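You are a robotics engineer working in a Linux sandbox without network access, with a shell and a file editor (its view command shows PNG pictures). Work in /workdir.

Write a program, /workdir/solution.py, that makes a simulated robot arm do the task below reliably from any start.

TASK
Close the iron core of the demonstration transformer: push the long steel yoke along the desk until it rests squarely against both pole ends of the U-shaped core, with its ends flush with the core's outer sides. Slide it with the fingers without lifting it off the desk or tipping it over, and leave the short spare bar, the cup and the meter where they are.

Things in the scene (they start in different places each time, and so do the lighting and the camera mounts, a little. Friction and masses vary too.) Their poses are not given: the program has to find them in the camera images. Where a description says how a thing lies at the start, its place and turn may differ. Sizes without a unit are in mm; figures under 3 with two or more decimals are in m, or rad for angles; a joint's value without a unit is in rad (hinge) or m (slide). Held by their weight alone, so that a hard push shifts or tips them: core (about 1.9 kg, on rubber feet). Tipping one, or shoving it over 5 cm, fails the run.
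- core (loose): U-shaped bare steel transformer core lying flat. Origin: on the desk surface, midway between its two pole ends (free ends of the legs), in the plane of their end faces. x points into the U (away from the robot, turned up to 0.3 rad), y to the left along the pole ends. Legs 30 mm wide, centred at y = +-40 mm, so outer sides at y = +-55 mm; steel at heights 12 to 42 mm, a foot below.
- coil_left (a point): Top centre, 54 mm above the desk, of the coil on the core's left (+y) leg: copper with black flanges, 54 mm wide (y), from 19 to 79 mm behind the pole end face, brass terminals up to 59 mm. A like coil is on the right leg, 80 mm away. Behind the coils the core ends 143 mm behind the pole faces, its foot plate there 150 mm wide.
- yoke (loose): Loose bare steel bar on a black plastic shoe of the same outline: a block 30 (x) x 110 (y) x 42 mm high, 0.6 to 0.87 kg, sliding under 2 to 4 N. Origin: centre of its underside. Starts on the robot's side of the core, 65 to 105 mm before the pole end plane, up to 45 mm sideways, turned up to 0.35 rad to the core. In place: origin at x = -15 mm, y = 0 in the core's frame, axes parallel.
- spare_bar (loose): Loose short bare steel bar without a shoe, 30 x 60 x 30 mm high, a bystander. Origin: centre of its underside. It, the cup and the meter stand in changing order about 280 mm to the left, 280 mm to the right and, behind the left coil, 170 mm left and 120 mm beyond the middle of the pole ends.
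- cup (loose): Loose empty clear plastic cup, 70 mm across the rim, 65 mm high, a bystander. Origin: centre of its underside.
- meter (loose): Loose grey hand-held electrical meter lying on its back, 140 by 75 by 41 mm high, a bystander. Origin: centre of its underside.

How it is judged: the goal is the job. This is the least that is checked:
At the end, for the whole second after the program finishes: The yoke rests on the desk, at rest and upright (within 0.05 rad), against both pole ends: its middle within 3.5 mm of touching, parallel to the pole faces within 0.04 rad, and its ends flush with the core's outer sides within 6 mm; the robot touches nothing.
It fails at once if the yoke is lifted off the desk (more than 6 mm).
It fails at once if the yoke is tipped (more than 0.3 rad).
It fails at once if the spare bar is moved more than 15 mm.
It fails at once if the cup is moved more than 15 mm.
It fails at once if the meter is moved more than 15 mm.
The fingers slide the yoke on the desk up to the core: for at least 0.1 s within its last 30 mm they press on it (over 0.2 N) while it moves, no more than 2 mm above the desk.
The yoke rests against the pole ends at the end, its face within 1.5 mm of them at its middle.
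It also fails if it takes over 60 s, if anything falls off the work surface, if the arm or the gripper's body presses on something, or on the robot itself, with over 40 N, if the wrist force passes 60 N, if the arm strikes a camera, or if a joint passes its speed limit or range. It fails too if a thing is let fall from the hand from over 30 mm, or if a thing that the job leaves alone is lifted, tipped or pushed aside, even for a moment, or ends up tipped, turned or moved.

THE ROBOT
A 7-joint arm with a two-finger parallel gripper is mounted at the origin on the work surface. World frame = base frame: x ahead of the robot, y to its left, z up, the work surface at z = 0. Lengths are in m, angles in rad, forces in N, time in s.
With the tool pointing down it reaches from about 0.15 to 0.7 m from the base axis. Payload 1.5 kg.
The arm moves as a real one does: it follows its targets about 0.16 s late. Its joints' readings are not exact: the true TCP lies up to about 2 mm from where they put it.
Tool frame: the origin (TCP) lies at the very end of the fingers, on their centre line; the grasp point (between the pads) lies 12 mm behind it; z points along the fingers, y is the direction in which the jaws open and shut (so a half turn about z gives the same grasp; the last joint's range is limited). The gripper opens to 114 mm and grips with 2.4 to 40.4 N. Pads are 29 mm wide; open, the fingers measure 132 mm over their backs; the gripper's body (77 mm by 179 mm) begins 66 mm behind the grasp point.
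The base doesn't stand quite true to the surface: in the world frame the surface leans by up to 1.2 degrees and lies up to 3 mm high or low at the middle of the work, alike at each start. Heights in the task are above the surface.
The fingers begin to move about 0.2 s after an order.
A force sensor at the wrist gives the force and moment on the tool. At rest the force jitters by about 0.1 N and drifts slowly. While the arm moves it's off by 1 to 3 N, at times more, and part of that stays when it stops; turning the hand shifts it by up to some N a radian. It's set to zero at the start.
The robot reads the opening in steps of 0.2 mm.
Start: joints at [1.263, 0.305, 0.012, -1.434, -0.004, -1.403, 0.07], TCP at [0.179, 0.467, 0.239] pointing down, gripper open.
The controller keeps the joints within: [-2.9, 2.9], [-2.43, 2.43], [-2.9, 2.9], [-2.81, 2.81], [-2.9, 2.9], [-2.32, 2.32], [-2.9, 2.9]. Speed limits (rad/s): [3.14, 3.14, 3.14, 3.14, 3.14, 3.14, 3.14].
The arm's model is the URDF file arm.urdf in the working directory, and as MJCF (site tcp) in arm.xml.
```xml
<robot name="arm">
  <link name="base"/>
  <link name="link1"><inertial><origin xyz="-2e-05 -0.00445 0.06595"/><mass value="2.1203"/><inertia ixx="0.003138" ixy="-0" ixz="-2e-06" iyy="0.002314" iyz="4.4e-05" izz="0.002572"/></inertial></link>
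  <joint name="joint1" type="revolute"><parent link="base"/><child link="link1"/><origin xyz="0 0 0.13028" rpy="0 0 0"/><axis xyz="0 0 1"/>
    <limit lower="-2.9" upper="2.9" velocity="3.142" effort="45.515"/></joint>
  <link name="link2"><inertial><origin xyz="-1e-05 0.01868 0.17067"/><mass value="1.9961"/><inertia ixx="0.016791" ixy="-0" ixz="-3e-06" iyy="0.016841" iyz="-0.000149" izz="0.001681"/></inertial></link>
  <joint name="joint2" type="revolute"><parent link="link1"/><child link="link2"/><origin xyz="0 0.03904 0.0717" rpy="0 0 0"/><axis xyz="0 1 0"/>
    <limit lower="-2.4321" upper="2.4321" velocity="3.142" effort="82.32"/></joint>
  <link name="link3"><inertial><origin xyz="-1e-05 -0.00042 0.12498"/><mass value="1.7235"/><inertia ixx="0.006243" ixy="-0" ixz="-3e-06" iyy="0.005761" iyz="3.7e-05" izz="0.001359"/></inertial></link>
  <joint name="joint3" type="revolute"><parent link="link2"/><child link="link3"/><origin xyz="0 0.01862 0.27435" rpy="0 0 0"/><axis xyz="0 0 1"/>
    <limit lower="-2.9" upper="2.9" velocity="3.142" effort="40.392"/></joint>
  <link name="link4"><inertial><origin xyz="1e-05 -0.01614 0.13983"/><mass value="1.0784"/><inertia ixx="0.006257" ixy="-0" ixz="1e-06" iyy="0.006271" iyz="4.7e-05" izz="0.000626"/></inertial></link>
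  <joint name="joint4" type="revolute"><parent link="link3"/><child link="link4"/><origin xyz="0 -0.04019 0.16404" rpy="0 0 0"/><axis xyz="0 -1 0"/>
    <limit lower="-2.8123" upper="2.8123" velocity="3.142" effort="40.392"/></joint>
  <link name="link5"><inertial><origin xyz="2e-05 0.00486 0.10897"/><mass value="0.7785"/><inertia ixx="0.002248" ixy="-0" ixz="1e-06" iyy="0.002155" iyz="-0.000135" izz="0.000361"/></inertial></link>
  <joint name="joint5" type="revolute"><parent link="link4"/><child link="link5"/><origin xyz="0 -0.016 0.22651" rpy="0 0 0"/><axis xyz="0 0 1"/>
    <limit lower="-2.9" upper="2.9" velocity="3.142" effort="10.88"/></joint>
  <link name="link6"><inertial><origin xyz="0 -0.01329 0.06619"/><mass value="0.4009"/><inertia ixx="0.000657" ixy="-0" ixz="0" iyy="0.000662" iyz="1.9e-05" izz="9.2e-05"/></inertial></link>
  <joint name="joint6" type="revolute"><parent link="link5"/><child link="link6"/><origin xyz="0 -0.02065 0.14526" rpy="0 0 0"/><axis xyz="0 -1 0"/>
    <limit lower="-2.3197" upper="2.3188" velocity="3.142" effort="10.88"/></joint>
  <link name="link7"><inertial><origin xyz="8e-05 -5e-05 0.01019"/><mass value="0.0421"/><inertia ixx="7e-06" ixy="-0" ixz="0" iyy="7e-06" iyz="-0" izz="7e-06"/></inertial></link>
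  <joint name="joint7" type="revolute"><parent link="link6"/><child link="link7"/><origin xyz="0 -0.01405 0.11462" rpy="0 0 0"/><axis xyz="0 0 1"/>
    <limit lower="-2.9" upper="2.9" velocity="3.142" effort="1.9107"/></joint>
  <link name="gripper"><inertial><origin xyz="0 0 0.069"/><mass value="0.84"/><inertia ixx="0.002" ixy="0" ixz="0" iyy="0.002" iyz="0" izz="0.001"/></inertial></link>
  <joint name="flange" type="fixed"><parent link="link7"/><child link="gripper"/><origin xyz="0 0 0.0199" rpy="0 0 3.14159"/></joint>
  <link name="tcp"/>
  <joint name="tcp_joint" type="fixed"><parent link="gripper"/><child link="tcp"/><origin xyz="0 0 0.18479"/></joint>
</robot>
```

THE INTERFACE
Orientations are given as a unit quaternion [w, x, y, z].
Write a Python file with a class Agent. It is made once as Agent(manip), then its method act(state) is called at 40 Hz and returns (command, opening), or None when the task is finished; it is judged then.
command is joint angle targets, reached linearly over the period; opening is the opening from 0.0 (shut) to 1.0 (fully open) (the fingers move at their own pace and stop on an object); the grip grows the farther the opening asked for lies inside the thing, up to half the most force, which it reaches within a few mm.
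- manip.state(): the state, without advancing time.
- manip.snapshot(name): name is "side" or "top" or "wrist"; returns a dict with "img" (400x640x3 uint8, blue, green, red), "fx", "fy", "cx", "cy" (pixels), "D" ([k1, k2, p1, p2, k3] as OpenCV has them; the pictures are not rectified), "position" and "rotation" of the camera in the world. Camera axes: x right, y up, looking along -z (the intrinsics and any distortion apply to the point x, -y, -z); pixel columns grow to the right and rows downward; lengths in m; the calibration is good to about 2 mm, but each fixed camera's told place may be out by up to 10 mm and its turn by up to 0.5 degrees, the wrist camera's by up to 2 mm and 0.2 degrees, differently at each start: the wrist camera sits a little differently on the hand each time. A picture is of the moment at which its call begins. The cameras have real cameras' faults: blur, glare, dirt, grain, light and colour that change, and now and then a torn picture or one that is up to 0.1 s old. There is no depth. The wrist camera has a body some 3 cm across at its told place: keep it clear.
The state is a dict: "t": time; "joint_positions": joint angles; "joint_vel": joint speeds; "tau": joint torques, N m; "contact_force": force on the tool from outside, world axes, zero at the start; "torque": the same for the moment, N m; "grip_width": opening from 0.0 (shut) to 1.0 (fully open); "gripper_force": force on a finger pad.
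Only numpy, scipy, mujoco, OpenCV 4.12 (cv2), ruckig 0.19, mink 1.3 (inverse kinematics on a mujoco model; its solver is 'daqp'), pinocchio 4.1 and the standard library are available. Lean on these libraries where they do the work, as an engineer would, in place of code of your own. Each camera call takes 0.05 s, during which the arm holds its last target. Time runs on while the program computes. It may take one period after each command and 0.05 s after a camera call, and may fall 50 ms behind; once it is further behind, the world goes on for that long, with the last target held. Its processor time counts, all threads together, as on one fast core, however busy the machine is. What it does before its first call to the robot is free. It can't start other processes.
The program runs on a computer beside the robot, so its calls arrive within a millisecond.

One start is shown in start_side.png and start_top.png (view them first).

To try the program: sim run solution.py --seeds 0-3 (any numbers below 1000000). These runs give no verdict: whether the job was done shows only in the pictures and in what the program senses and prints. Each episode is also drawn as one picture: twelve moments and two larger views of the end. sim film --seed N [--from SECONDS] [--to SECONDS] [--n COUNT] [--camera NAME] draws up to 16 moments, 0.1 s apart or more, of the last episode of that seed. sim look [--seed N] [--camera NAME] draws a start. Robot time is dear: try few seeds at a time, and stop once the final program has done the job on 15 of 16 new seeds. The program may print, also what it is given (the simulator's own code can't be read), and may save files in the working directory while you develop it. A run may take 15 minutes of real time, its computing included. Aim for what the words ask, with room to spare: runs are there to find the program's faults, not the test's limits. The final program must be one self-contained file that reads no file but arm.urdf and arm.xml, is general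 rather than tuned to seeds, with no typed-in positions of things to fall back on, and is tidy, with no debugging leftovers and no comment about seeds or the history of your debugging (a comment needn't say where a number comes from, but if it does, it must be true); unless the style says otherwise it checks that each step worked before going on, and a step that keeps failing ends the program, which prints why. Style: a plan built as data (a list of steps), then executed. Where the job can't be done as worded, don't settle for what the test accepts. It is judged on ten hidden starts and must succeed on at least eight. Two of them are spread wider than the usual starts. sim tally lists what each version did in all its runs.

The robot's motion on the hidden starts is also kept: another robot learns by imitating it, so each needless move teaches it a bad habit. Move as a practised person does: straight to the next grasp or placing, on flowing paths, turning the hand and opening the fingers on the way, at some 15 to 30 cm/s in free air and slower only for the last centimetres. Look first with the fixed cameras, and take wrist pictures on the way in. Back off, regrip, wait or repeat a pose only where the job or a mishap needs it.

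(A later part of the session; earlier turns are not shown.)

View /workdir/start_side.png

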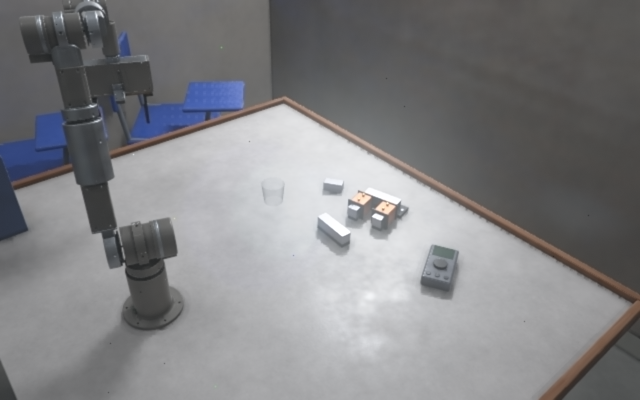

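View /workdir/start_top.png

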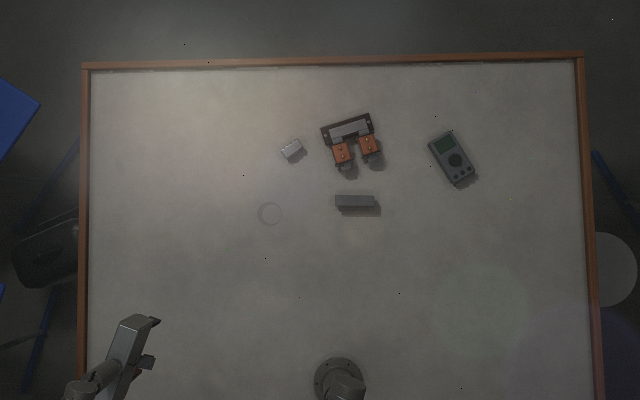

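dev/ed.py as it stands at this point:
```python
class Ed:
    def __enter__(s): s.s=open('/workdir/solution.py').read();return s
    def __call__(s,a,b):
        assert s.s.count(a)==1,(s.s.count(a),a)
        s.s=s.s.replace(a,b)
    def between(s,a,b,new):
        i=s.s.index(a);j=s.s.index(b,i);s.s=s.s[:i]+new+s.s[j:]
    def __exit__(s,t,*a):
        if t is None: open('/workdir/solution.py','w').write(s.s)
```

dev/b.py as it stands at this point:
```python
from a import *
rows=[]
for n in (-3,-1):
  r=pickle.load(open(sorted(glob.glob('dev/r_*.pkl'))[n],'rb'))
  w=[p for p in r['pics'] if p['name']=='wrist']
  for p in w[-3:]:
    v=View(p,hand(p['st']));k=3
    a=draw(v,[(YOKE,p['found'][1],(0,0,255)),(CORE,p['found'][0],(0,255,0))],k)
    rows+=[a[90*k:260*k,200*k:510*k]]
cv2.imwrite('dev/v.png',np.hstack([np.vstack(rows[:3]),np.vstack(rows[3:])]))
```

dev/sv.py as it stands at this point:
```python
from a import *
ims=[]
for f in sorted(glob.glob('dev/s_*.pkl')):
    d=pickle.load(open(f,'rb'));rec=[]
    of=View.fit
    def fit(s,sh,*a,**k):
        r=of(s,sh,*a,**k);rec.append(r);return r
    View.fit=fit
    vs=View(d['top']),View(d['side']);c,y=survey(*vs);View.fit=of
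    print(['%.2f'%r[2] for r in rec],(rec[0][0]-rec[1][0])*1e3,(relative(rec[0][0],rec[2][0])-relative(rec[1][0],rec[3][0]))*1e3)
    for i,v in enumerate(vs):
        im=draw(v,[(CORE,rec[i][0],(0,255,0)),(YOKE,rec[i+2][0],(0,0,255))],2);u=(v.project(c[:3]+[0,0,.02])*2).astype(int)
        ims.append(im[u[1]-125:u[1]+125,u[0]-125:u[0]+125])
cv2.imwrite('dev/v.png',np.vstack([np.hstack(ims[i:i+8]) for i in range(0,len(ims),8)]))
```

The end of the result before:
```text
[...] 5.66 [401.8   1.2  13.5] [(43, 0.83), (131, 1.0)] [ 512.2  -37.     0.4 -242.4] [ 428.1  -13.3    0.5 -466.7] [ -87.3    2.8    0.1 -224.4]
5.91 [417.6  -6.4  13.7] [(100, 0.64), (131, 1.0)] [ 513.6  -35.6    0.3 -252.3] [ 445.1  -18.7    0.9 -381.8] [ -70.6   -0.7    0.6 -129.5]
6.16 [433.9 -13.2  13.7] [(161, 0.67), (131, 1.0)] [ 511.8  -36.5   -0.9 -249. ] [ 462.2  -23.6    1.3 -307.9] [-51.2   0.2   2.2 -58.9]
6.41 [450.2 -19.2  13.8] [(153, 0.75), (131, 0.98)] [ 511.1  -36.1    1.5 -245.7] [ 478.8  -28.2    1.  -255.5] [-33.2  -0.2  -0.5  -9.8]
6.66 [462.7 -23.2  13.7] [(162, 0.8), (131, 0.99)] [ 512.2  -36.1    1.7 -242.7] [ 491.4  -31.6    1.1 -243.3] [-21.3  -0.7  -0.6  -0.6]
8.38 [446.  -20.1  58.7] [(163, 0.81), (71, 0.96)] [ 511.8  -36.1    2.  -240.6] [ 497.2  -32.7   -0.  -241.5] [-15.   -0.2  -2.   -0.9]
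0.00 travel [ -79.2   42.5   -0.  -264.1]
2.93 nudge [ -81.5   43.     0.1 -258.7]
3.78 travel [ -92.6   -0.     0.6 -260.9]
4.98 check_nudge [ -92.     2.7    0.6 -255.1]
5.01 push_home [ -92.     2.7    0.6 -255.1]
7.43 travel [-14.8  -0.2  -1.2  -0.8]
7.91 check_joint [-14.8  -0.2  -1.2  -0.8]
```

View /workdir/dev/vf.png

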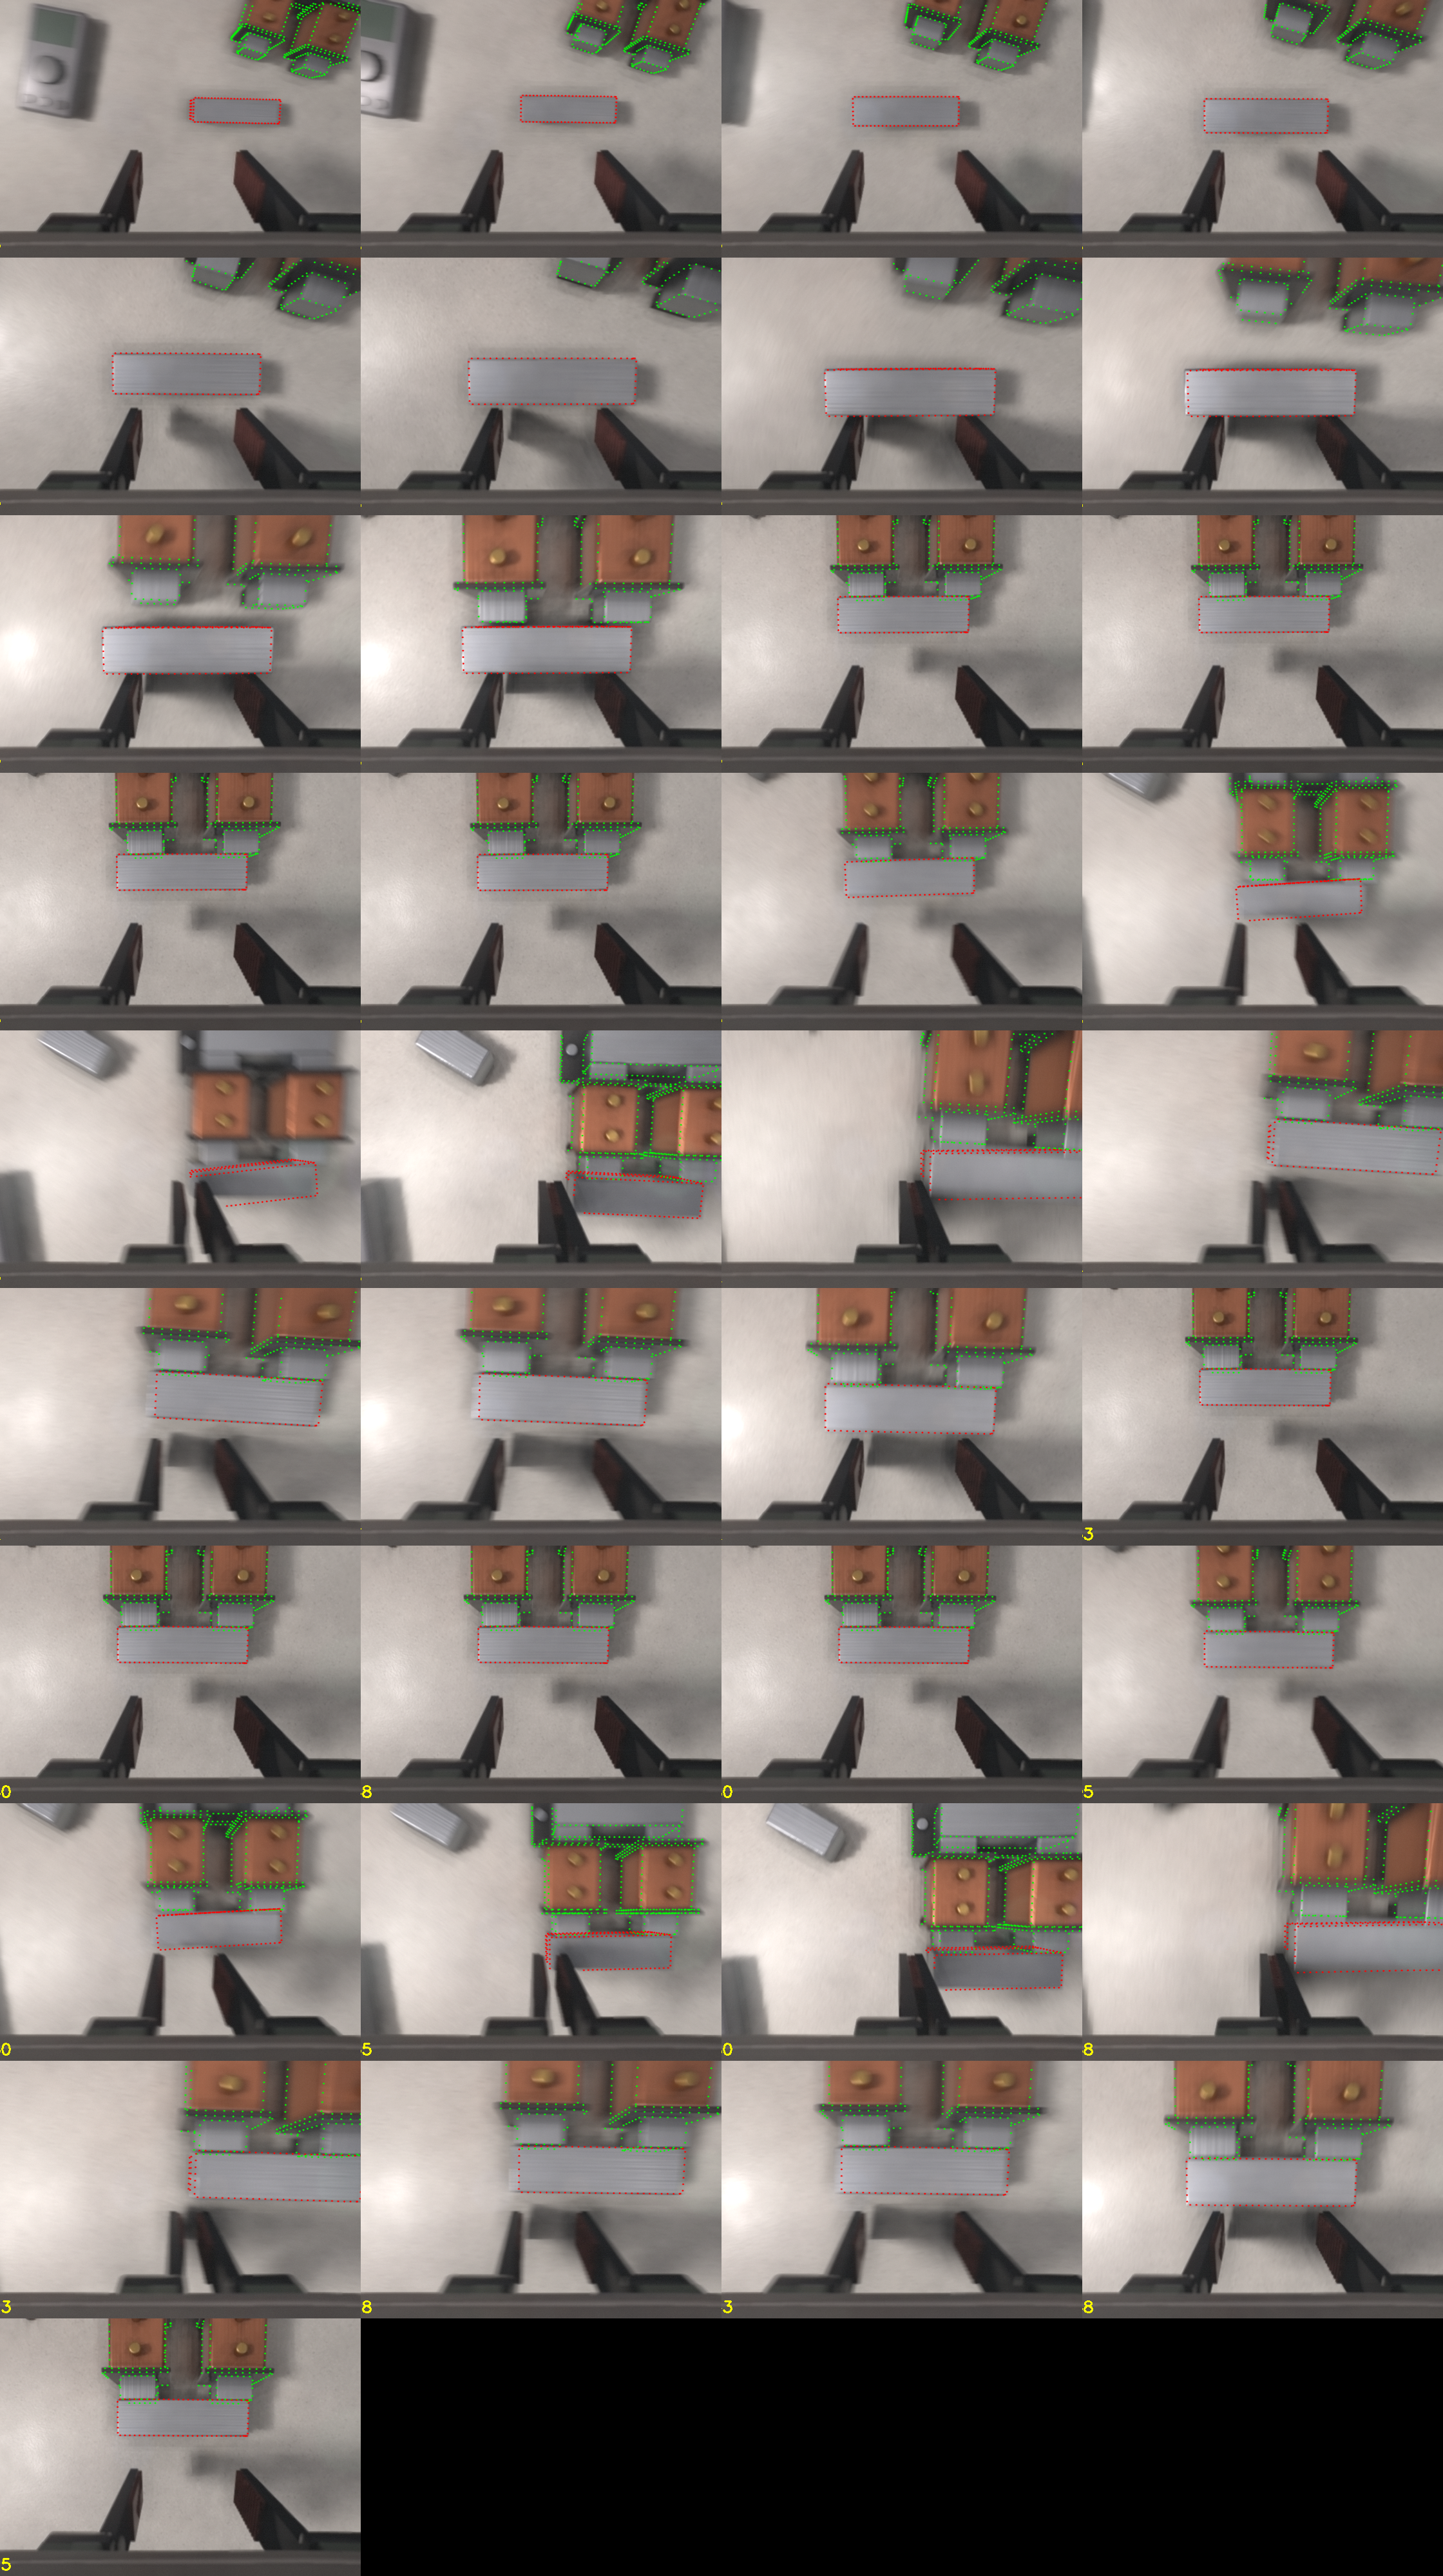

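```bash
cd /workdir/dev; python - <<'E'
from ed import Ed
with Ed() as r:
    r("RUN_IN = 0.008 ","NUDGE_GIVE = 0.0025    # by which the hand falls short at the end of a nudge\nRUN_IN = 0.008 ")
    r("""        def beside(yoke):
            return compose(self.on_desk(yoke), [0.0, side * BESIDE, TIP_HEIGHT, 0.0])""","""        def beside(yoke):
            return compose(self.on_desk(yoke), [0.0, side * (BESIDE - NUDGE_GIVE), TIP_HEIGHT, 0.0])""")
    r("""                self.arm.halt()
                raise StepFailed("the hand met""","""                self.arm.halt()
                self.yoke = Track(self.yoke.pose)
                raise StepFailed("the hand met""")
    r("self.watching, self.tracking = True, False\n        height","self.watching, self.tracking = not self.yoke.sure(), False\n        height")
    r("""    distance = np.linalg.norm(away)
    if distance > 0.25:
        arc = [Via(*([x, y] + away / distance * short), z, speed, opening)""","""    away /= max(np.linalg.norm(away), 0.2)
    if hand[2] > 0.15:
        arc = [Via(*([x, y] + away * short), z, speed, opening)""")
    r("[Via(-0.003, side","[Via(-0.002, side")
E
cat ../solution.py; awk 'length>120' ../solution.py
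```

```text
"""Close the transformer core by pushing the yoke along the desk.

The fixed cameras find the core and the yoke; wrist pictures taken on the way
refine and track them.  A yoke that lies far to one side is first nudged along
its length with the shut fingers.  Two spread fingertips then push low on its
back, steer it square and central, and seat it on the pole ends by feel.

A pose on the desk is an array [x, y, z, yaw].  Units are m, rad, N and s.
"""
from collections import deque, namedtuple

import cv2
import mink
import mujoco
import numpy as np
from scipy.spatial.transform import Rotation

PERIOD = 0.025
CAMERA_TIME = 0.05

# The yoke, and how well it has to be placed.
HALF_WIDTH, HALF_LENGTH = 0.015, 0.055
GAP_OK, FLUSH_OK, SQUARE_OK = 0.0012, 0.003, 0.02

# The hand.  It leans so that the fingertips lead and touch the yoke low down.
FULL_OPENING = 0.114
SPREAD = 0.072
LEAN = 0.2
TIP_HEIGHT = 0.013
SAFE_HEIGHT = 0.06
FINGER_THICKNESS = 0.009
BEHIND = HALF_WIDTH + 0.0135 # TCP to yoke centre, pushing its back
BESIDE = HALF_LENGTH + FINGER_THICKNESS      # the same, pushing its end
STANDOFF = 0.014

# Pushing.
PUSH_SPEED, SEAT_SPEED = 0.07, 0.008
PLANNED_SLANT = 0.5    # rad off straight ahead that a push is planned to go at most
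MAX_SLANT = 0.62       # and may go, to make up for slip
MAX_TURN = 9.0         # rad per m of forward travel
NUDGE_GIVE = 0.0025    # by which the hand falls short at the end of a nudge
RUN_IN = 0.008         # the last stretch is meant to be straight
SEAT_FORCE = 3.5       # rise over the sliding force that tells of the pole ends
BLOCKED_FORCE = 14.0
OVERTRAVEL = 0.009     # the arm gives about 1 mm for 2 N, so it is sent past the contact

SMOOTHING = 0.36       # time over which the path's corners are rounded
PICTURE_INTERVAL = 0.22
ATTEMPTS = 4


class StepFailed(Exception):
    pass


# ---------------------------------------------------------------- geometry

def turn(yaw):
    c, s = np.cos(yaw), np.sin(yaw)
    return np.array([[c, -s, 0.0], [s, c, 0.0], [0.0, 0.0, 1.0]])


def compose(frame, local):
    return np.append(frame[:3] + turn(frame[3]) @ local[:3], frame[3] + local[3])


def relative(frame, pose):
    return np.append(turn(frame[3]).T @ (pose[:3] - frame[:3]), pose[3] - frame[3])


def inverse(pose):
    return relative(pose, np.zeros(4))


def span(reach, step):
    n = round(reach / step)
    return np.arange(-n, n + 1) * step


def hidden(points, eye, boxes):
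    """Which points have one of the axis-aligned boxes between them and the eye."""
    inner = boxes + [0.0003, -0.0003]
    t = (inner - points[:, None, :, None]) / (eye - points + 1e-9)[:, None, :, None]
    enter = np.minimum(t[..., 0], t[..., 1]).max(axis=2)
    leave = np.maximum(t[..., 0], t[..., 1]).min(axis=2)
    return ((enter < leave) & (leave > 0)).any(axis=1)


class Shape:
    """A thing made of boxes (x, y and z ranges in mm), with points along their edges."""

    def __init__(self, boxes, spacing):
        self.boxes = np.array(boxes, float) / 1000
        edges = {(axis, *box[axis], a, b) for box in self.boxes for axis in range(3)
                 for a in box[(axis + 1) % 3] for b in box[(axis + 2) % 3]}
        points, tangents = [], []
        for axis, low, high, a, b in sorted(edges):
            for t in np.linspace(low, high, 2 * int((high - low) / spacing) + 1)[1::2]:
                points.append(np.roll([t, a, b], axis))
                tangents.append(np.eye(3)[axis])
        self.points, self.tangents = np.array(points), np.array(tangents)


def core_boxes():
    boxes = [[(95, 125), (-55, 55), (12, 42)], [(89, 143), (-75, 75), (0, 8)]]
    for y in (-40, 40):
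        boxes += [[(0, 19), (y - 15, y + 15), (12, 42)],    # pole end
                  [(19, 22), (y - 27, y + 27), (0, 54)],    # flange
                  [(22, 76), (y - 22, y + 22), (5, 49)],    # winding
                  [(76, 79), (y - 27, y + 27), (0, 54)]]    # flange
    return boxes


CORE = Shape(core_boxes(), 0.005)
YOKE = Shape([[(-15, 15), (-55, 55), (12, 42)], [(-15, 15), (-55, 55), (0, 12)]], 0.004)


def hand_boxes(opening):
    """What hides the desk from the wrist camera, in the tool frame."""
    y = opening / 2
    return np.array([[(-0.017, 0.017), (y - 0.002, y + 0.014), (-0.08, 0.002)],
                     [(-0.017, 0.017), (-y - 0.014, -y + 0.002), (-0.08, 0.002)],
                     [(-0.018, 0.018), (-0.09, 0.09), (-0.14, -0.068)]])


# ------------------------------------------------------------------ vision

class View:
    """One picture, with the means to fit the edges of shapes to it."""

    CHANNELS = np.array([[1 / 3, 1 / 3, 1 / 3], [-2, 0, 2], [-1, 2, -1]], np.float32)
    LOG = np.log(np.arange(256, dtype=np.float32) + 8)
    HALF_EDGE = 0.015  # the log-brightness slope per pixel that counts as half an edge

    def __init__(self, shot, hand=None):
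        self.image, self.hand = shot["img"], hand
        self.eye = np.array(shot["position"])
        self.axes = Rotation.from_quat(shot["rotation"], scalar_first=True).as_matrix() * [1, -1, -1]
        self.focal = np.array([shot["fx"], shot["fy"]])
        self.centre = np.array([shot["cx"], shot["cy"]])
        self.radial = np.array(shot["D"])[[0, 1, 4]]
        tones = cv2.GaussianBlur(cv2.transform(cv2.LUT(self.image, self.LOG), self.CHANNELS), (5, 5), 0.8)
        gx, gy = (cv2.Sobel(tones, -1, dx, 1 - dx, scale=1 / 8) for dx in (1, 0))
        total = np.ones((1, 3), np.float32)
        self.tensor = cv2.merge([cv2.transform(g, total) for g in (gx * gx, gx * gy, gy * gy)])
        if hand:  # from close by a bevel shows as a thin line: merge its two flanks
            self.tensor = cv2.GaussianBlur(self.tensor, (0, 0), 1.6)

    def project(self, points):
        local = (points - self.eye) @ self.axes
        xy = local[..., :2] / local[..., 2:]
        r2 = (xy * xy).sum(-1, keepdims=True)
        k1, k2, k3 = self.radial
        return xy * (1 + r2 * (k1 + r2 * (k2 + r2 * k3))) * self.focal + self.centre

    def pixels(self, points, pose):
        return self.project(points @ turn(pose[3]).T + pose[:3])

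    def outline(self, shape, pose, others=()):
        """The shape's edge points in sight, the edges' normals in the picture, and weights
        that give its few end edges as much say as its many long ones."""
        uv = self.pixels(shape.points, pose)
        along = self.pixels(shape.points + 0.001 * shape.tangents, pose) - uv
        length = np.linalg.norm(along, axis=1)
        size = np.array(self.image.shape[1::-1])
        inside = ((uv > 4) & (uv < size - 5)).all(axis=1)
        keep = np.flatnonzero(inside & (length > 0.3 * np.max(length * inside)))
        world = shape.points @ turn(pose[3]).T + pose[:3]
        blockers = [(turn(p[3]), p[:3], s.boxes) for s, p in ((shape, pose), *others)]
        for axes, origin, boxes in blockers + ([self.hand] if self.hand else []):
            keep = keep[~hidden((world[keep] - origin) @ axes, (self.eye - origin) @ axes, boxes)]
        counts = np.maximum(shape.tangents[keep].sum(axis=0), 10)
        counts[2] = counts.max()
        weights = shape.tangents[keep] @ (len(keep) / 2 / counts)
        return shape.points[keep], along[keep, ::-1] * [1, -1] / length[keep, None], weights

    def slope(self, uv, normals):
        """Contrast across less contrast along the edges, at pixels uv[try, point]."""
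        tensor = cv2.remap(self.tensor, uv.astype(np.float32, copy=False), None, cv2.INTER_LINEAR)
        nx, ny = normals.T.astype(np.float32)
        excess = (nx * nx - ny * ny) * (tensor[..., 0] - tensor[..., 2]) + 4 * nx * ny * tensor[..., 1]
        return np.sqrt(np.maximum(excess, 0))

    def jacobian(self, points, pose):
        uv = self.pixels(points, pose)
        return uv, np.stack([(self.pixels(points, pose + d) - uv) / 1e-4 for d in 1e-4 * np.eye(4)], -1)

    def scores(self, shape, pose, shifts, others=(), stride=2):
        """Summed edge evidence for the shape at the pose moved by each world (x, y) shift."""
        points, normals, weights = (a[::stride] for a in self.outline(shape, pose, others))
        if not len(points):
            return np.zeros(len(shifts))
        uv, jacobian = self.jacobian(points, pose)
        moves = shifts.astype(np.float32) @ jacobian[..., :2].reshape(-1, 2).T.astype(np.float32)
        slope = self.slope(moves.reshape(len(shifts), -1, 2) + uv.astype(np.float32), normals)
        return slope / (slope + self.HALF_EDGE) @ weights.astype(np.float32)

    def fit(self, shape, guess, sigma, others=()):
        """Draw the pose on to the nearest edges.  Gives it, the count of edge points in
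        sight and the share of them that lie on an edge of the picture."""
        points, normals, say = self.outline(shape, guess, others)
        if len(points) < 12:
            return guess, len(points), 0.0
        pose, prior = guess.copy(), np.diag(np.array(sigma) ** -2.0)
        offsets = span(5, 0.25)
        for width in (3.0, 2.0, 1.5, 1.2, 1.2):
            uv, jacobian = self.jacobian(points, pose)
            slope = self.slope(uv + offsets[:, None, None] * normals, normals)
            peaks = np.zeros_like(slope)
            peaks[1:-1] = slope[1:-1] * ((slope[1:-1] >= slope[:-2]) & (slope[1:-1] > slope[2:]))
            merit = peaks / (peaks + self.HALF_EDGE) / (1 + (offsets[:, None] / width) ** 2)
            best = merit.argmax(axis=0)
            weight, miss = merit.max(axis=0) ** 2, offsets[best]
            rows = np.einsum("ni,nij->nj", normals, jacobian)
            pose += np.linalg.solve(rows.T * weight @ rows + prior, rows.T * weight @ miss + prior @ (guess - pose))
        on_edge = slope[len(offsets) // 2] > np.maximum(0.6 * slope.max(axis=0), self.HALF_EDGE / 2)
        return pose, len(points), np.average(on_edge, weights=say)


def shift_grid(reach_x, reach_y, step):
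    return np.stack(np.meshgrid(span(reach_x, step), span(reach_y, step)), -1).reshape(-1, 2)


def best_move(score, shifts, turns):
    """The [x, y, 0, yaw] move that does best; score(yaw) rates all the shifts at once."""
    table = np.array([score(yaw) for yaw in turns])
    i, j = np.unravel_index(table.argmax(), table.shape)
    return np.array([*shifts[j], 0.0, turns[i]])


def search(view, shape, guess, shifts, turns, others=()):
    return guess + best_move(lambda yaw: view.scores(shape, guess + [0, 0, 0, yaw], shifts, others), shifts, turns)


def find_coils(view):
    """The core's rough pose, from the two copper patches within the arm's reach."""
    cell = 0.004
    xs, ys = np.arange(0.2, 0.88, cell), span(0.4, cell)
    plane = np.stack(np.meshgrid(xs, ys, [0.049], indexing="ij"), -1)[:, :, 0]
    flat = cv2.remap(view.image, view.project(plane).astype(np.float32), None, cv2.INTER_LINEAR).astype(np.float32)
    red = (flat[..., 2] - flat[..., 1]) / (flat.sum(axis=2) + 20)
    copper = np.clip((red - np.median(red)) / 0.12, 0, 1)
    u, v = np.meshgrid(span(0.09, cell), span(0.09, cell), indexing="ij")
    best = (-np.inf, None)
    for yaw in span(0.6, 0.12):
        x, y = np.abs(u * np.cos(yaw) + v * np.sin(yaw)), np.abs(v * np.cos(yaw) - u * np.sin(yaw))
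        coils = (x < 0.027) & (np.abs(y - 0.04) < 0.022)
        around = (x < 0.045) & (y < 0.08) & ~coils
        match = cv2.filter2D(copper, -1, np.float32(coils / coils.sum() - around / around.sum()))
        i, j = np.unravel_index(match.argmax(), match.shape)
        if match[i, j] > best[0]:
            best = match[i, j], compose(np.array([xs[i], ys[j], 0, yaw]), [-0.049, 0, 0, 0])
    if best[0] < 0.3:
        raise StepFailed("the core's coils are not to be seen")
    return best[1]


def survey(top, side):
    """Core and yoke from the fixed cameras.  Each camera is a little out, so the
    yoke is sought relative to the core as that same camera sees it."""
    sigma = (0.005, 0.005, 1e-4, 0.05)
    views, cores = (top, side), []
    core = find_coils(top)
    for view, reach, turns in ((top, 0.008, span(0.09, 0.03)), (side, 0.042, [0.0])):
        core = search(view, CORE, core, shift_grid(reach, reach, 0.002), turns)
        core = view.fit(CORE, core, sigma)[0]
        cores.append(core)

    usual, shifts = np.array([-0.085, 0, 0, 0]), shift_grid(0.045, 0.072, 0.003)

    def score(yaw):
        return sum(view.scores(YOKE, compose(core, usual + [0, 0, 0, yaw]), shifts @ turn(core[3])[:2, :2].T, stride=4)
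                   for view, core in zip(views, cores))

    rough = usual + best_move(score, shifts, span(0.6, 0.06))
    fits = [view.fit(YOKE, compose(core, rough), (0.002, 0.002, 1e-4, 0.03)) for view, core in zip(views, cores)]
    if max(share for _, _, share in fits) < 0.5:
        raise StepFailed("the yoke is not to be seen in front of the core")
    core = np.mean(cores, axis=0)
    return core, compose(core, np.mean([relative(c, fit[0]) for c, fit in zip(cores, fits)], axis=0))


def sight(view, core, yoke, reach):
    """Core and yoke in a wrist picture, sought within reach of where they are expected.
    Either is None if too little of it shows."""
    shifts = shift_grid(reach, reach, 0.0015)
    move = best_move(lambda _: view.scores(CORE, core, shifts, [(YOKE, yoke)]) + view.scores(YOKE, yoke, shifts),
                     shifts, [0.0])
    found = []
    for shape, guess, others, near, turns, least in (
            (CORE, core, [(YOKE, yoke + move)], 0.0045, [0.0], 0.62),
            (YOKE, yoke, [], min(reach, 0.018), span(0.09, 0.03), 0.7)):
        start = search(view, shape, guess + move, shift_grid(near, near, 0.0015), turns, others)
        pose, count, share = view.fit(shape, start, (0.003, 0.003, 0.001, 0.015), others)
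        found.append(pose if count >= 25 and share >= least and abs(pose[2]) < 0.01 else None)
    return found


def warm_up():
    """Pay the first-use costs of the picture code before the clock runs."""
    shot = {"img": np.zeros((400, 640, 3), np.uint8), "position": [0, 0, 0.3], "rotation": [1, 0, 0, 0],
            "fx": 400, "fy": 400, "cx": 320, "cy": 200, "D": np.zeros(5)}
    for _ in range(2):
        np.ones(3_900_000)  # has the allocator keep memory at hand for the pictures
        for view in (View(shot), View(shot)):
            sight(view, np.zeros(4), np.array([-0.05, 0, 0, 0]), 0.027)


# ------------------------------------------------------------------ motion

class Arm:
    """A lead point moves on straight lines; the arm is sent along a moving average
    of it, which rounds the corners and eases the starts and stops."""

    AGES = np.linspace(0, SMOOTHING, 41)
    WEIGHTS = np.hanning(41) / np.hanning(41).sum()

    def __init__(self):
        model = mujoco.MjModel.from_xml_path("arm.xml")
        self.sent, self.sensed = mink.Configuration(model), mink.Configuration(model)
        self.limits = [mink.ConfigurationLimit(model)]
        self.tool = mink.FrameTask("tcp", "site", position_cost=1.0, orientation_cost=0.3)
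        self.elbow = mink.PostureTask(model, cost=[0, 0, 0.02, 0, 0, 0, 0])
< truncated lines 324-337 >
...opy(), np.array(self.tilt), self.width
        self.trail = deque([(0.0, *self.lead, *self.lead_tilt)], maxlen=40)

    def halt(self):
        """Stop where the hand is now, dropping the motion still to come."""
        self.lead = self.pose.copy()
        self.trail = deque([(self.trail[-1][0], *self.lead, *self.lead_tilt)], maxlen=40)

    def fingers_set(self):
        return abs(self.width - self.opening) < 0.025

    def arrived(self):
        return np.linalg.norm(self.pose[:3] - self.lead[:3]) < 0.002

    def advance(self, goal, distance):
        """Move the lead point towards the goal by up to this distance; gives what was left before."""
        way = goal - self.lead
        left = max(np.linalg.norm(way[:3]), 0.15 * abs(way[3]), 1e-9)
        share = min(1.0, distance / left)
        self.lead = self.lead + share * way
        self.lead_tilt = self.lead_tilt + share * ([-LEAN, 0.0] - self.lead_tilt)
        return left

    def command(self, dt):
        time = self.trail[-1][0] + dt
        self.trail.append((time, *self.lead, *self.lead_tilt))
        times, *columns = np.array(self.trail).T
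        target = np.array([np.interp(time - self.AGES, times, column) @ self.WEIGHTS for column in columns])
        axes = Rotation.from_euler("ZYX", target[3:]).as_matrix() * [1, -1, -1]
        self.tool.set_target(mink.SE3.from_rotation_and_translation(mink.SO3.from_matrix(axes), target[:3]))
        for _ in range(2):
            step = mink.solve_ik(self.sent, [self.tool, self.elbow], 1.0, "daqp", 1e-6, limits=self.limits)
            self.sent.integrate_inplace(step, 1.0)
        return self.sent.q.copy(), self.opening / FULL_OPENING


def steer(yoke, forward, max_slant):
    """The move, in the yoke's own frame, that takes it this much further on its way
    home; the yoke's pose is in the core's frame."""
    room = max(-HALF_WIDTH - yoke[0] - RUN_IN, RUN_IN)
    slant = np.clip(np.arctan2(-yoke[1], 0.8 * room) - yoke[3], -max_slant, max_slant)
    rate = np.clip(-yoke[3] / (0.6 * room), -MAX_TURN, MAX_TURN)
    return forward * np.array([1.0, np.tan(slant), 0.0, rate])


def steered_miss(yoke):
    """How far to one side steering alone would leave the yoke before the run-in."""
    while yoke[0] < -HALF_WIDTH - RUN_IN:
        yoke = compose(yoke, steer(yoke, 0.002, PLANNED_SLANT))
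    return yoke[1]


def nudge_distance(yoke):
    """How far to slide the yoke along its length (signed) to bring it on to the core's
    axis, stopping short if its leading corner would run into the core."""
    distance = -yoke[1] / np.cos(yoke[3])
    nearing = -distance * np.sin(yoke[3])
    room = -yoke[0] - HALF_WIDTH - HALF_LENGTH * abs(np.sin(yoke[3])) - 0.006
    return distance * np.clip(room / nearing, 0, 1) if nearing > max(room, 0.003) else distance


def needs_nudge(yoke, tolerance):
    return min(abs(steered_miss(yoke)), abs(nudge_distance(yoke))) > tolerance


# -------------------------------------------------------------------- plan

Step = namedtuple("Step", "name action arguments", defaults=((),))

# A point of a path, in the yoke's frame.  The fingers start for `opening` on the way to it.
# The hand goes on from a `gate` only when the yoke's place is sure and the fingers are set.
Via = namedtuple("Via", "x y z speed opening gate", defaults=(None, False))


def way_down(hand, x, y, opening):
    """From wherever the hand is (in the yoke's frame) down to the desk at x, y."""
    away = hand[:2] - [x, y]
    away /= max(np.linalg.norm(away), 0.2)
    if hand[2] > 0.15:
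        arc = [Via(*([x, y] + away * short), z, speed, opening)
               for short, z, speed in ((0.1, 0.17, 0.28), (0.03, 0.14, 0.21), (0.0, 0.105, 0.16))]
    else:
        arc = [Via(x, y, SAFE_HEIGHT + 0.005, 0.15, opening)]
    return arc + [Via(x, y, SAFE_HEIGHT, 0.15, gate=True), Via(x, y, TIP_HEIGHT, 0.13)]


def make_plan(hand, yoke):
    """The steps that close the core, for a hand pose in the yoke's frame and a
    yoke pose in the core's frame."""
    back = -BEHIND - STANDOFF
    if needs_nudge(yoke, 0.002):
        side = -np.sign(nudge_distance(yoke))
        way_round = [Via(-0.002, side * (BESIDE + 0.01), TIP_HEIGHT, 0.07),
                     Via(back, side * (BESIDE + 0.01), TIP_HEIGHT, 0.14),
                     Via(back, side * (BESIDE - 0.004), TIP_HEIGHT, 0.13),
                     Via(back, 0.0, TIP_HEIGHT, 0.1, SPREAD, gate=True)]
        approach = [Step("reach the yoke's end", "travel", [way_down(hand, 0.0, side * (BESIDE + STANDOFF), 0.0)]),
                    Step("nudge the yoke on to the core's axis", "nudge", [side]),
                    Step("go round behind the yoke", "travel", [way_round]),
                    Step("confirm the nudge", "check_nudge")]
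    else:
        approach = [Step("reach behind the yoke", "travel", [way_down(hand, back, 0.0, SPREAD)])]
    way_out = [Via(back - 0.004, 0.0, TIP_HEIGHT, 0.1), Via(back - 0.01, 0.0, SAFE_HEIGHT, 0.15)]
    return approach + [Step("push the yoke home", "push_home"),
                       Step("withdraw", "travel", [way_out]),
                       Step("confirm the joint", "check_joint")]


class Track:
    """A thing's pose: the median of its latest sightings, so that one stale or torn
    picture does no harm, or a guess until there is one."""

    def __init__(self, guess):
        self.pose, self.sightings = guess, deque(maxlen=3)

    def add(self, pose):
        if pose is not None:
            self.sightings.append(pose)
            self.pose = np.median(self.sightings, axis=0)

    def sure(self):
        """Whether two sightings bear the pose out."""
        return sum(np.linalg.norm(seen[:2] - self.pose[:2]) < 0.004 for seen in self.sightings) >= 2


class Agent:
    """The steps are generators; each `yield` ends one control period."""

    def __init__(self, manip):
        cv2.setNumThreads(1)
        warm_up()
        self.manip, self.arm = manip, Arm()
        self.job = self.run()
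        self.clock = None       # the time up to which motion has been ordered
        self.core = self.yoke = None
        self.heights = [0.0]    # of the desk, as seen
        self.surveyed = None    # the core in the yoke's frame, until better is known
        self.tracking = False   # whether the yoke will be close to where it is expected
        self.carried = None     # the yoke's pose in the hand's frame while it is pushed
        self.watching, self.picture_due = True, False
        self.last_picture = -np.inf

    def act(self, state):
        self.arm.sense(state)
        if self.picture_due:
            self.last_picture = state["t"]
            self.watch()
            state = self.manip.state()
            self.arm.sense(state)
        self.time = state["t"]
        if self.clock is None:
            self.arm.start()
            self.clock = self.time
        self.picture_due = self.wants_picture()
        # The arm holds its target during a picture: run half of that time ahead.
        clock = max(self.clock + 0.001, self.time + PERIOD + self.picture_due * CAMERA_TIME / 2)
        self.dt = dt = min(clock - self.clock, 2.5 * PERIOD)
        self.clock = clock
        try:
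            next(self.job)
        except StopIteration:
            return None
        return self.arm.command(dt)

    def run(self):
        for _ in range(ATTEMPTS):
            step = Step("find the core and the yoke", "look")
            try:
                if len(self.heights) == 1:
                    self.look()
                for step in make_plan(relative(self.on_desk(self.yoke.pose), self.arm.lead), self.placing()):
                    yield from getattr(self, step.action)(*step.arguments)
                return
            except StepFailed as failure:
                reason = f"could not {step.name}: {failure}"
                print(reason)
                yield from self.get_clear()
        print(f"giving up after {ATTEMPTS} attempts; {reason}")

    # ---- knowing where things are

    def look(self):
        top, side = (self.manip.snapshot(name) for name in ("top", "side"))
        self.core, self.yoke = map(Track, survey(View(top), View(side)))
        self.surveyed = relative(self.yoke.pose, self.core.pose)

    def wants_picture(self):
        return (self.watching and self.yoke is not None
                and self.time - self.last_picture >= PICTURE_INTERVAL
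                and np.linalg.norm(self.arm.pose[:3] - self.yoke.pose[:3]) < 0.175)

    def watch(self):
        hand, yoke = self.arm.pose, self.yoke.pose
        view = View(self.manip.snapshot("wrist"), (self.arm.axes, hand[:3], hand_boxes(self.arm.width)))
        touching = self.carried and relative(hand, yoke)[0] < self.carried.pose[0] - 0.002
        if touching:
            yoke = compose(hand, self.carried.pose)
        core, yoke = sight(view, self.on_desk(self.core.pose), self.on_desk(yoke), 0.0075 if self.tracking else 0.027)
        self.core.add(core)
        if yoke is not None:
            self.heights.append(yoke[2])
            if touching:
                self.carried.add(relative(hand, yoke) * [1, 1, 1, 0])  # two fingers hold it square
            elif not self.carried:
                self.yoke.add(yoke)
        self.tracking = yoke is not None and self.yoke.sure()
        if self.surveyed is not None and not self.core.sightings:
            self.core.pose = compose(self.yoke.pose, self.surveyed)
        elif self.surveyed is not None and not self.yoke.sightings:
            self.yoke.pose = compose(self.core.pose, inverse(self.surveyed))

    def on_desk(self, pose):
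        return np.array([pose[0], pose[1], np.median(self.heights), pose[3]])

    def placing(self):
        return relative(self.core.pose, self.yoke.pose)

    # ---- the steps

    def go(self, goal, speed, guarded=True):
        """Lead the hand to goal(), which may shift as pictures come in."""
        calm = self.arm.force
        while (left := self.arm.advance(goal(), speed * self.dt)) > speed * self.dt:
            if guarded and np.linalg.norm(self.arm.force - calm) > BLOCKED_FORCE:
                self.arm.halt()
                self.yoke = Track(self.yoke.pose)
                raise StepFailed("the hand met something")
            yield
        self.dt -= left / speed

    def wait(self, test, patience):
        end = self.time + patience
        while not test():
            if self.time > end:
                return False
            yield
        return True

    def travel(self, vias):
        for via in vias:
            if via.opening is not None:
                self.arm.opening = via.opening
            yield from self.go(lambda: compose(self.on_desk(self.yoke.pose), [via.x, via.y, via.z, 0.0]), via.speed)
            if via.gate and not (yield from self.wait(self.yoke.sure, 2.0)):
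                raise StepFailed("the wrist camera does not show the yoke")
            if via.gate and not (yield from self.wait(self.arm.fingers_set, 2.0)):
                raise StepFailed("the fingers do not move")

    def nudge(self, side):
        """Slide the yoke lengthwise with the back of a finger."""
        def end():
            return compose(self.yoke.pose, [0.0, nudge_distance(self.placing()), 0.0, 0.0])

        def beside(yoke):
            return compose(self.on_desk(yoke), [0.0, side * (BESIDE - NUDGE_GIVE), TIP_HEIGHT, 0.0])

        yield from self.go(lambda: beside(self.yoke.pose), PUSH_SPEED)
        self.watching = self.picture_due = False
        self.surveyed = None
        yield from self.go(lambda: beside(end()), PUSH_SPEED)
        self.yoke, self.tracking = Track(end()), False
        self.last_picture, self.watching = self.time + SMOOTHING, True

    def check_nudge(self):
        if needs_nudge(self.placing(), 0.008):
            raise StepFailed(f"the yoke is still {1000 * self.placing()[1]:.0f} mm to one side")
        yield

    def push_home(self):
        """Steer the yoke on to the pole ends and press until they are felt."""
        arm = self.arm
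        yield from self.go(lambda: compose(self.on_desk(self.yoke.pose), [-BEHIND, 0.0, TIP_HEIGHT, 0.0]), PUSH_SPEED)
        self.carried = Track(np.array([BEHIND, 0.0, -TIP_HEIGHT, 0.0]))
        self.surveyed = None
        calm, sliding = arm.force, deque(maxlen=20)
        while True:
            yoke = compose(arm.lead, self.carried.pose)
            aimed = relative(self.core.pose, yoke)
            gap = -HALF_WIDTH - relative(self.core.pose, compose(arm.pose, self.carried.pose))[0]
            force = (calm - arm.force) @ turn(arm.pose[3])[:, 0]
            if gap > 0.002 or len(sliding) < 5:
                sliding.append(force)
            seated = gap < 0.005 and force > np.median(sliding) + SEAT_FORCE
            if seated or force > BLOCKED_FORCE or aimed[0] > OVERTRAVEL - HALF_WIDTH:
                break
            self.watching = gap > 0.004
            speed = np.clip(5.0 * (-HALF_WIDTH - aimed[0] - 0.001), SEAT_SPEED, PUSH_SPEED)
            arm.lead = compose(compose(yoke, steer(aimed, speed * self.dt, MAX_SLANT)), inverse(self.carried.pose))
            arm.lead[2] = self.on_desk(yoke)[2] + TIP_HEIGHT
            yield
        arm.halt()
        self.yoke, self.carried = Track(compose(arm.pose, self.carried.pose)), None
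        self.watching = self.picture_due = False
        if not seated:
            raise StepFailed(f"it stopped {1000 * gap:.0f} mm from the pole ends, at {force:.0f} N")

    def check_joint(self):
        """Measure the joint once the hand is still; look twice more before calling it bad."""
        yield from self.wait(self.arm.arrived, 1.0)
        self.core, self.yoke = Track(self.core.pose), Track(self.yoke.pose)
        report = "the wrist camera does not show it"
        for _ in range(3):
            self.watch()
            if self.yoke.sightings and self.core.sightings:
                x, y, _, yaw = self.placing()
                gap = -x - HALF_WIDTH
                report = f"gap {1000 * gap:.1f} mm, {1000 * y:.1f} mm sideways, turned {yaw:.3f} rad"
                if abs(gap) <= GAP_OK and abs(y) <= FLUSH_OK and abs(yaw) <= SQUARE_OK:
                    print(f"core closed: {report}")
                    return
            yield
        raise StepFailed(report)

    def get_clear(self):
        """After a failed step: ease away from the yoke if beside it, then rise above it."""
        if self.yoke is None:
            return
        self.watching, self.tracking = not self.yoke.sure(), False
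        height = self.on_desk(self.yoke.pose)[2] + SAFE_HEIGHT
        clear = self.arm.lead.copy()
        if clear[2] < height - 0.03:
            away = clear[:2] - self.yoke.pose[:2]
            clear[:2] += STANDOFF * away / np.linalg.norm(away)
            yield from self.go(lambda: clear, 0.07, guarded=False)
        clear[2] = max(clear[2], height)
        yield from self.go(lambda: clear, 0.12, guarded=False)
        yield from self.wait(self.arm.arrived, 1.0)
```

```bash
cd /workdir/dev; python - <<'E'
from ed import Ed
with Ed() as r:
    r("""BEHIND = HALF_WIDTH + 0.0135 # TCP to yoke centre, pushing its back
BESIDE = HALF_LENGTH + FINGER_THICKNESS      # the same, pushing its end
""","""FINGER_LEAD = 0.0135                     # of the fingertips' front corners, ahead of the TCP
BEHIND = HALF_WIDTH + FINGER_LEAD        # TCP to yoke centre, pushing its back
BESIDE = HALF_LENGTH + FINGER_THICKNESS  # the same, pushing its end
""")
    r("    boxes = [[(95, 125), (-55, 55), (12, 42)], [(89, 143), (-75, 75), (0, 8)]]\n","    boxes = [[(95, 125), (-55, 55), (12, 42)],              # back of the U\n             [(89, 143), (-75, 75), (0, 8)]]                # foot plate\n")
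    r.between("            step = Step(\"find","                print(reason)",'''            doing = "find the core and the yoke"
            try:
                if len(self.heights) == 1:  # the wrist camera has not seen the yoke yet
                    self.look()
                plan = make_plan(relative(self.on_desk(self.yoke.pose), self.arm.lead), self.placing())
                for doing, action, arguments in plan:
                    yield from getattr(self, action)(*arguments)
                return
            except StepFailed as failure:
                reason = f"could not {doing}: {failure}"
''')
    r("        self.clock = None  ","        self.time = self.dt = 0.0\n        self.clock = None  ")
    r.between("    def travel(","    def nudge(",'''    def travel(self, vias):
        for via in vias:
            def goal():
                return compose(self.on_desk(self.yoke.pose), [via.x, via.y, via.z, 0.0])

            if via.opening is not None:
                self.arm.opening = via.opening
            yield from self.go(goal, via.speed)
            if via.gate:
                if not (yield from self.wait(self.yoke.sure, 2.0)):
                    raise StepFailed("the wrist camera does not show the yoke")
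                if not (yield from self.wait(self.arm.fingers_set, 2.0)):
                    raise StepFailed("the fingers do not move")
                yield from self.go(goal, via.speed)  # the yoke's place may have been corrected meanwhile

''')
E
cd ..; cat > dev/b.py <<'E'
import sys,pickle,glob;sys.path.insert(0,'.')
src=open('solution.py').read().replace("    if best[0] < 0.3:","    print(round(float(best[0]),2),end=' ')\n    if best[0] < 0.3:")
exec(src)
for f in sorted(glob.glob('dev/s_*.pkl')+glob.glob('dev/p0*.pkl')): find_coils(View(pickle.load(open(f,'rb'))['top']))
E
python dev/b.py; echo; sim run solution.py --seeds 100-107
```

```text
0.85 0.83 0.9 0.83 0.78 0.8 0.88 0.81 0.84 0.88 0.78 0.85 0.84 0.85 0.8 0.89 0.81 0.83 
seed 100: ran (7.15 s, 0.1 s of it while the program computed)
  peaks (forces smoothed over 0.04 s; joint_speed as a share of its limit): {'wrist_N': 7.33, 'joint_speed': 0.21}
  printed:
    core closed: gap 0.5 mm, -0.9 mm sideways, turned -0.009 rad
seed 101: ran (7.44 s, 0.14 s of it while the program computed)
  peaks (forces smoothed over 0.04 s; joint_speed as a share of its limit): {'wrist_N': 7.92, 'joint_speed': 0.2}
  printed:
    core closed: gap 0.4 mm, 0.2 mm sideways, turned -0.003 rad
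seed 102: ran (7.22 s, 0.1 s of it while the program computed)
  peaks (forces smoothed over 0.04 s; joint_speed as a share of its limit): {'wrist_N': 8.72, 'joint_speed': 0.22}
  printed:
    core closed: gap -0.2 mm, -0.5 mm sideways, turned 0.002 rad
seed 103: ran (10.53 s, 0.21 s of it while the program computed)
  peaks (forces smoothed over 0.04 s; joint_speed as a share of its limit): {'wrist_N': 8.96, 'joint_speed': 0.26}
  printed:
    core closed: gap 1.2 mm, -1.0 mm sideways, turned 0.007 rad
seed 104: ran (6.9 s, 0.1 s of it while the program computed)
  peaks (forces smoothed over 0.04 s; joint_speed as a share of its limit): {'wrist_N': 8.65, 'joint_speed': 0.48}
  printed:
    core closed: gap 0.6 mm, -0.5 mm sideways, turned -0.006 rad
seed 105: ran (7.59 s, 0.19 s of it while the program computed)
  peaks (forces smoothed over 0.04 s; joint_speed as a share of its limit): {'wrist_N': 7.88, 'joint_speed': 0.2}
  printed:
    core closed: gap 0.1 mm, 0.7 mm sideways, turned -0.001 rad
seed 106: ran (10.19 s, 0.22 s of it while the program computed)
  peaks (forces smoothed over 0.04 s; joint_speed as a share of its limit): {'wrist_N': 8.46, 'joint_speed': 0.28}
  printed:
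    core closed: gap 0.2 mm, -2.3 mm sideways, turned -0.010 rad
seed 107: ran (7.85 s, 0.23 s of it while the program computed)
  peaks (forces smoothed over 0.04 s; joint_speed as a share of its limit): {'wrist_N': 7.34, 'joint_speed': 0.36}
  printed:
    core closed: gap 0.5 mm, -0.5 mm sideways, turned -0.005 rad
seed 100 drawn, picture: /workdir/pics/film_43_100.png
seed 101 drawn, picture: /workdir/pics/film_43_101.png
seed 102 drawn, picture: /workdir/pics/film_43_102.png
seed 103 drawn, picture: /workdir/pics/film_43_103.png
seed 104 drawn, picture: /workdir/pics/film_43_104.png
seed 105 drawn, picture: /workdir/pics/film_43_105.png
seed 106 drawn, picture: /workdir/pics/film_43_106.png
seed 107 drawn, picture: /workdir/pics/film_43_107.png
8 run
```

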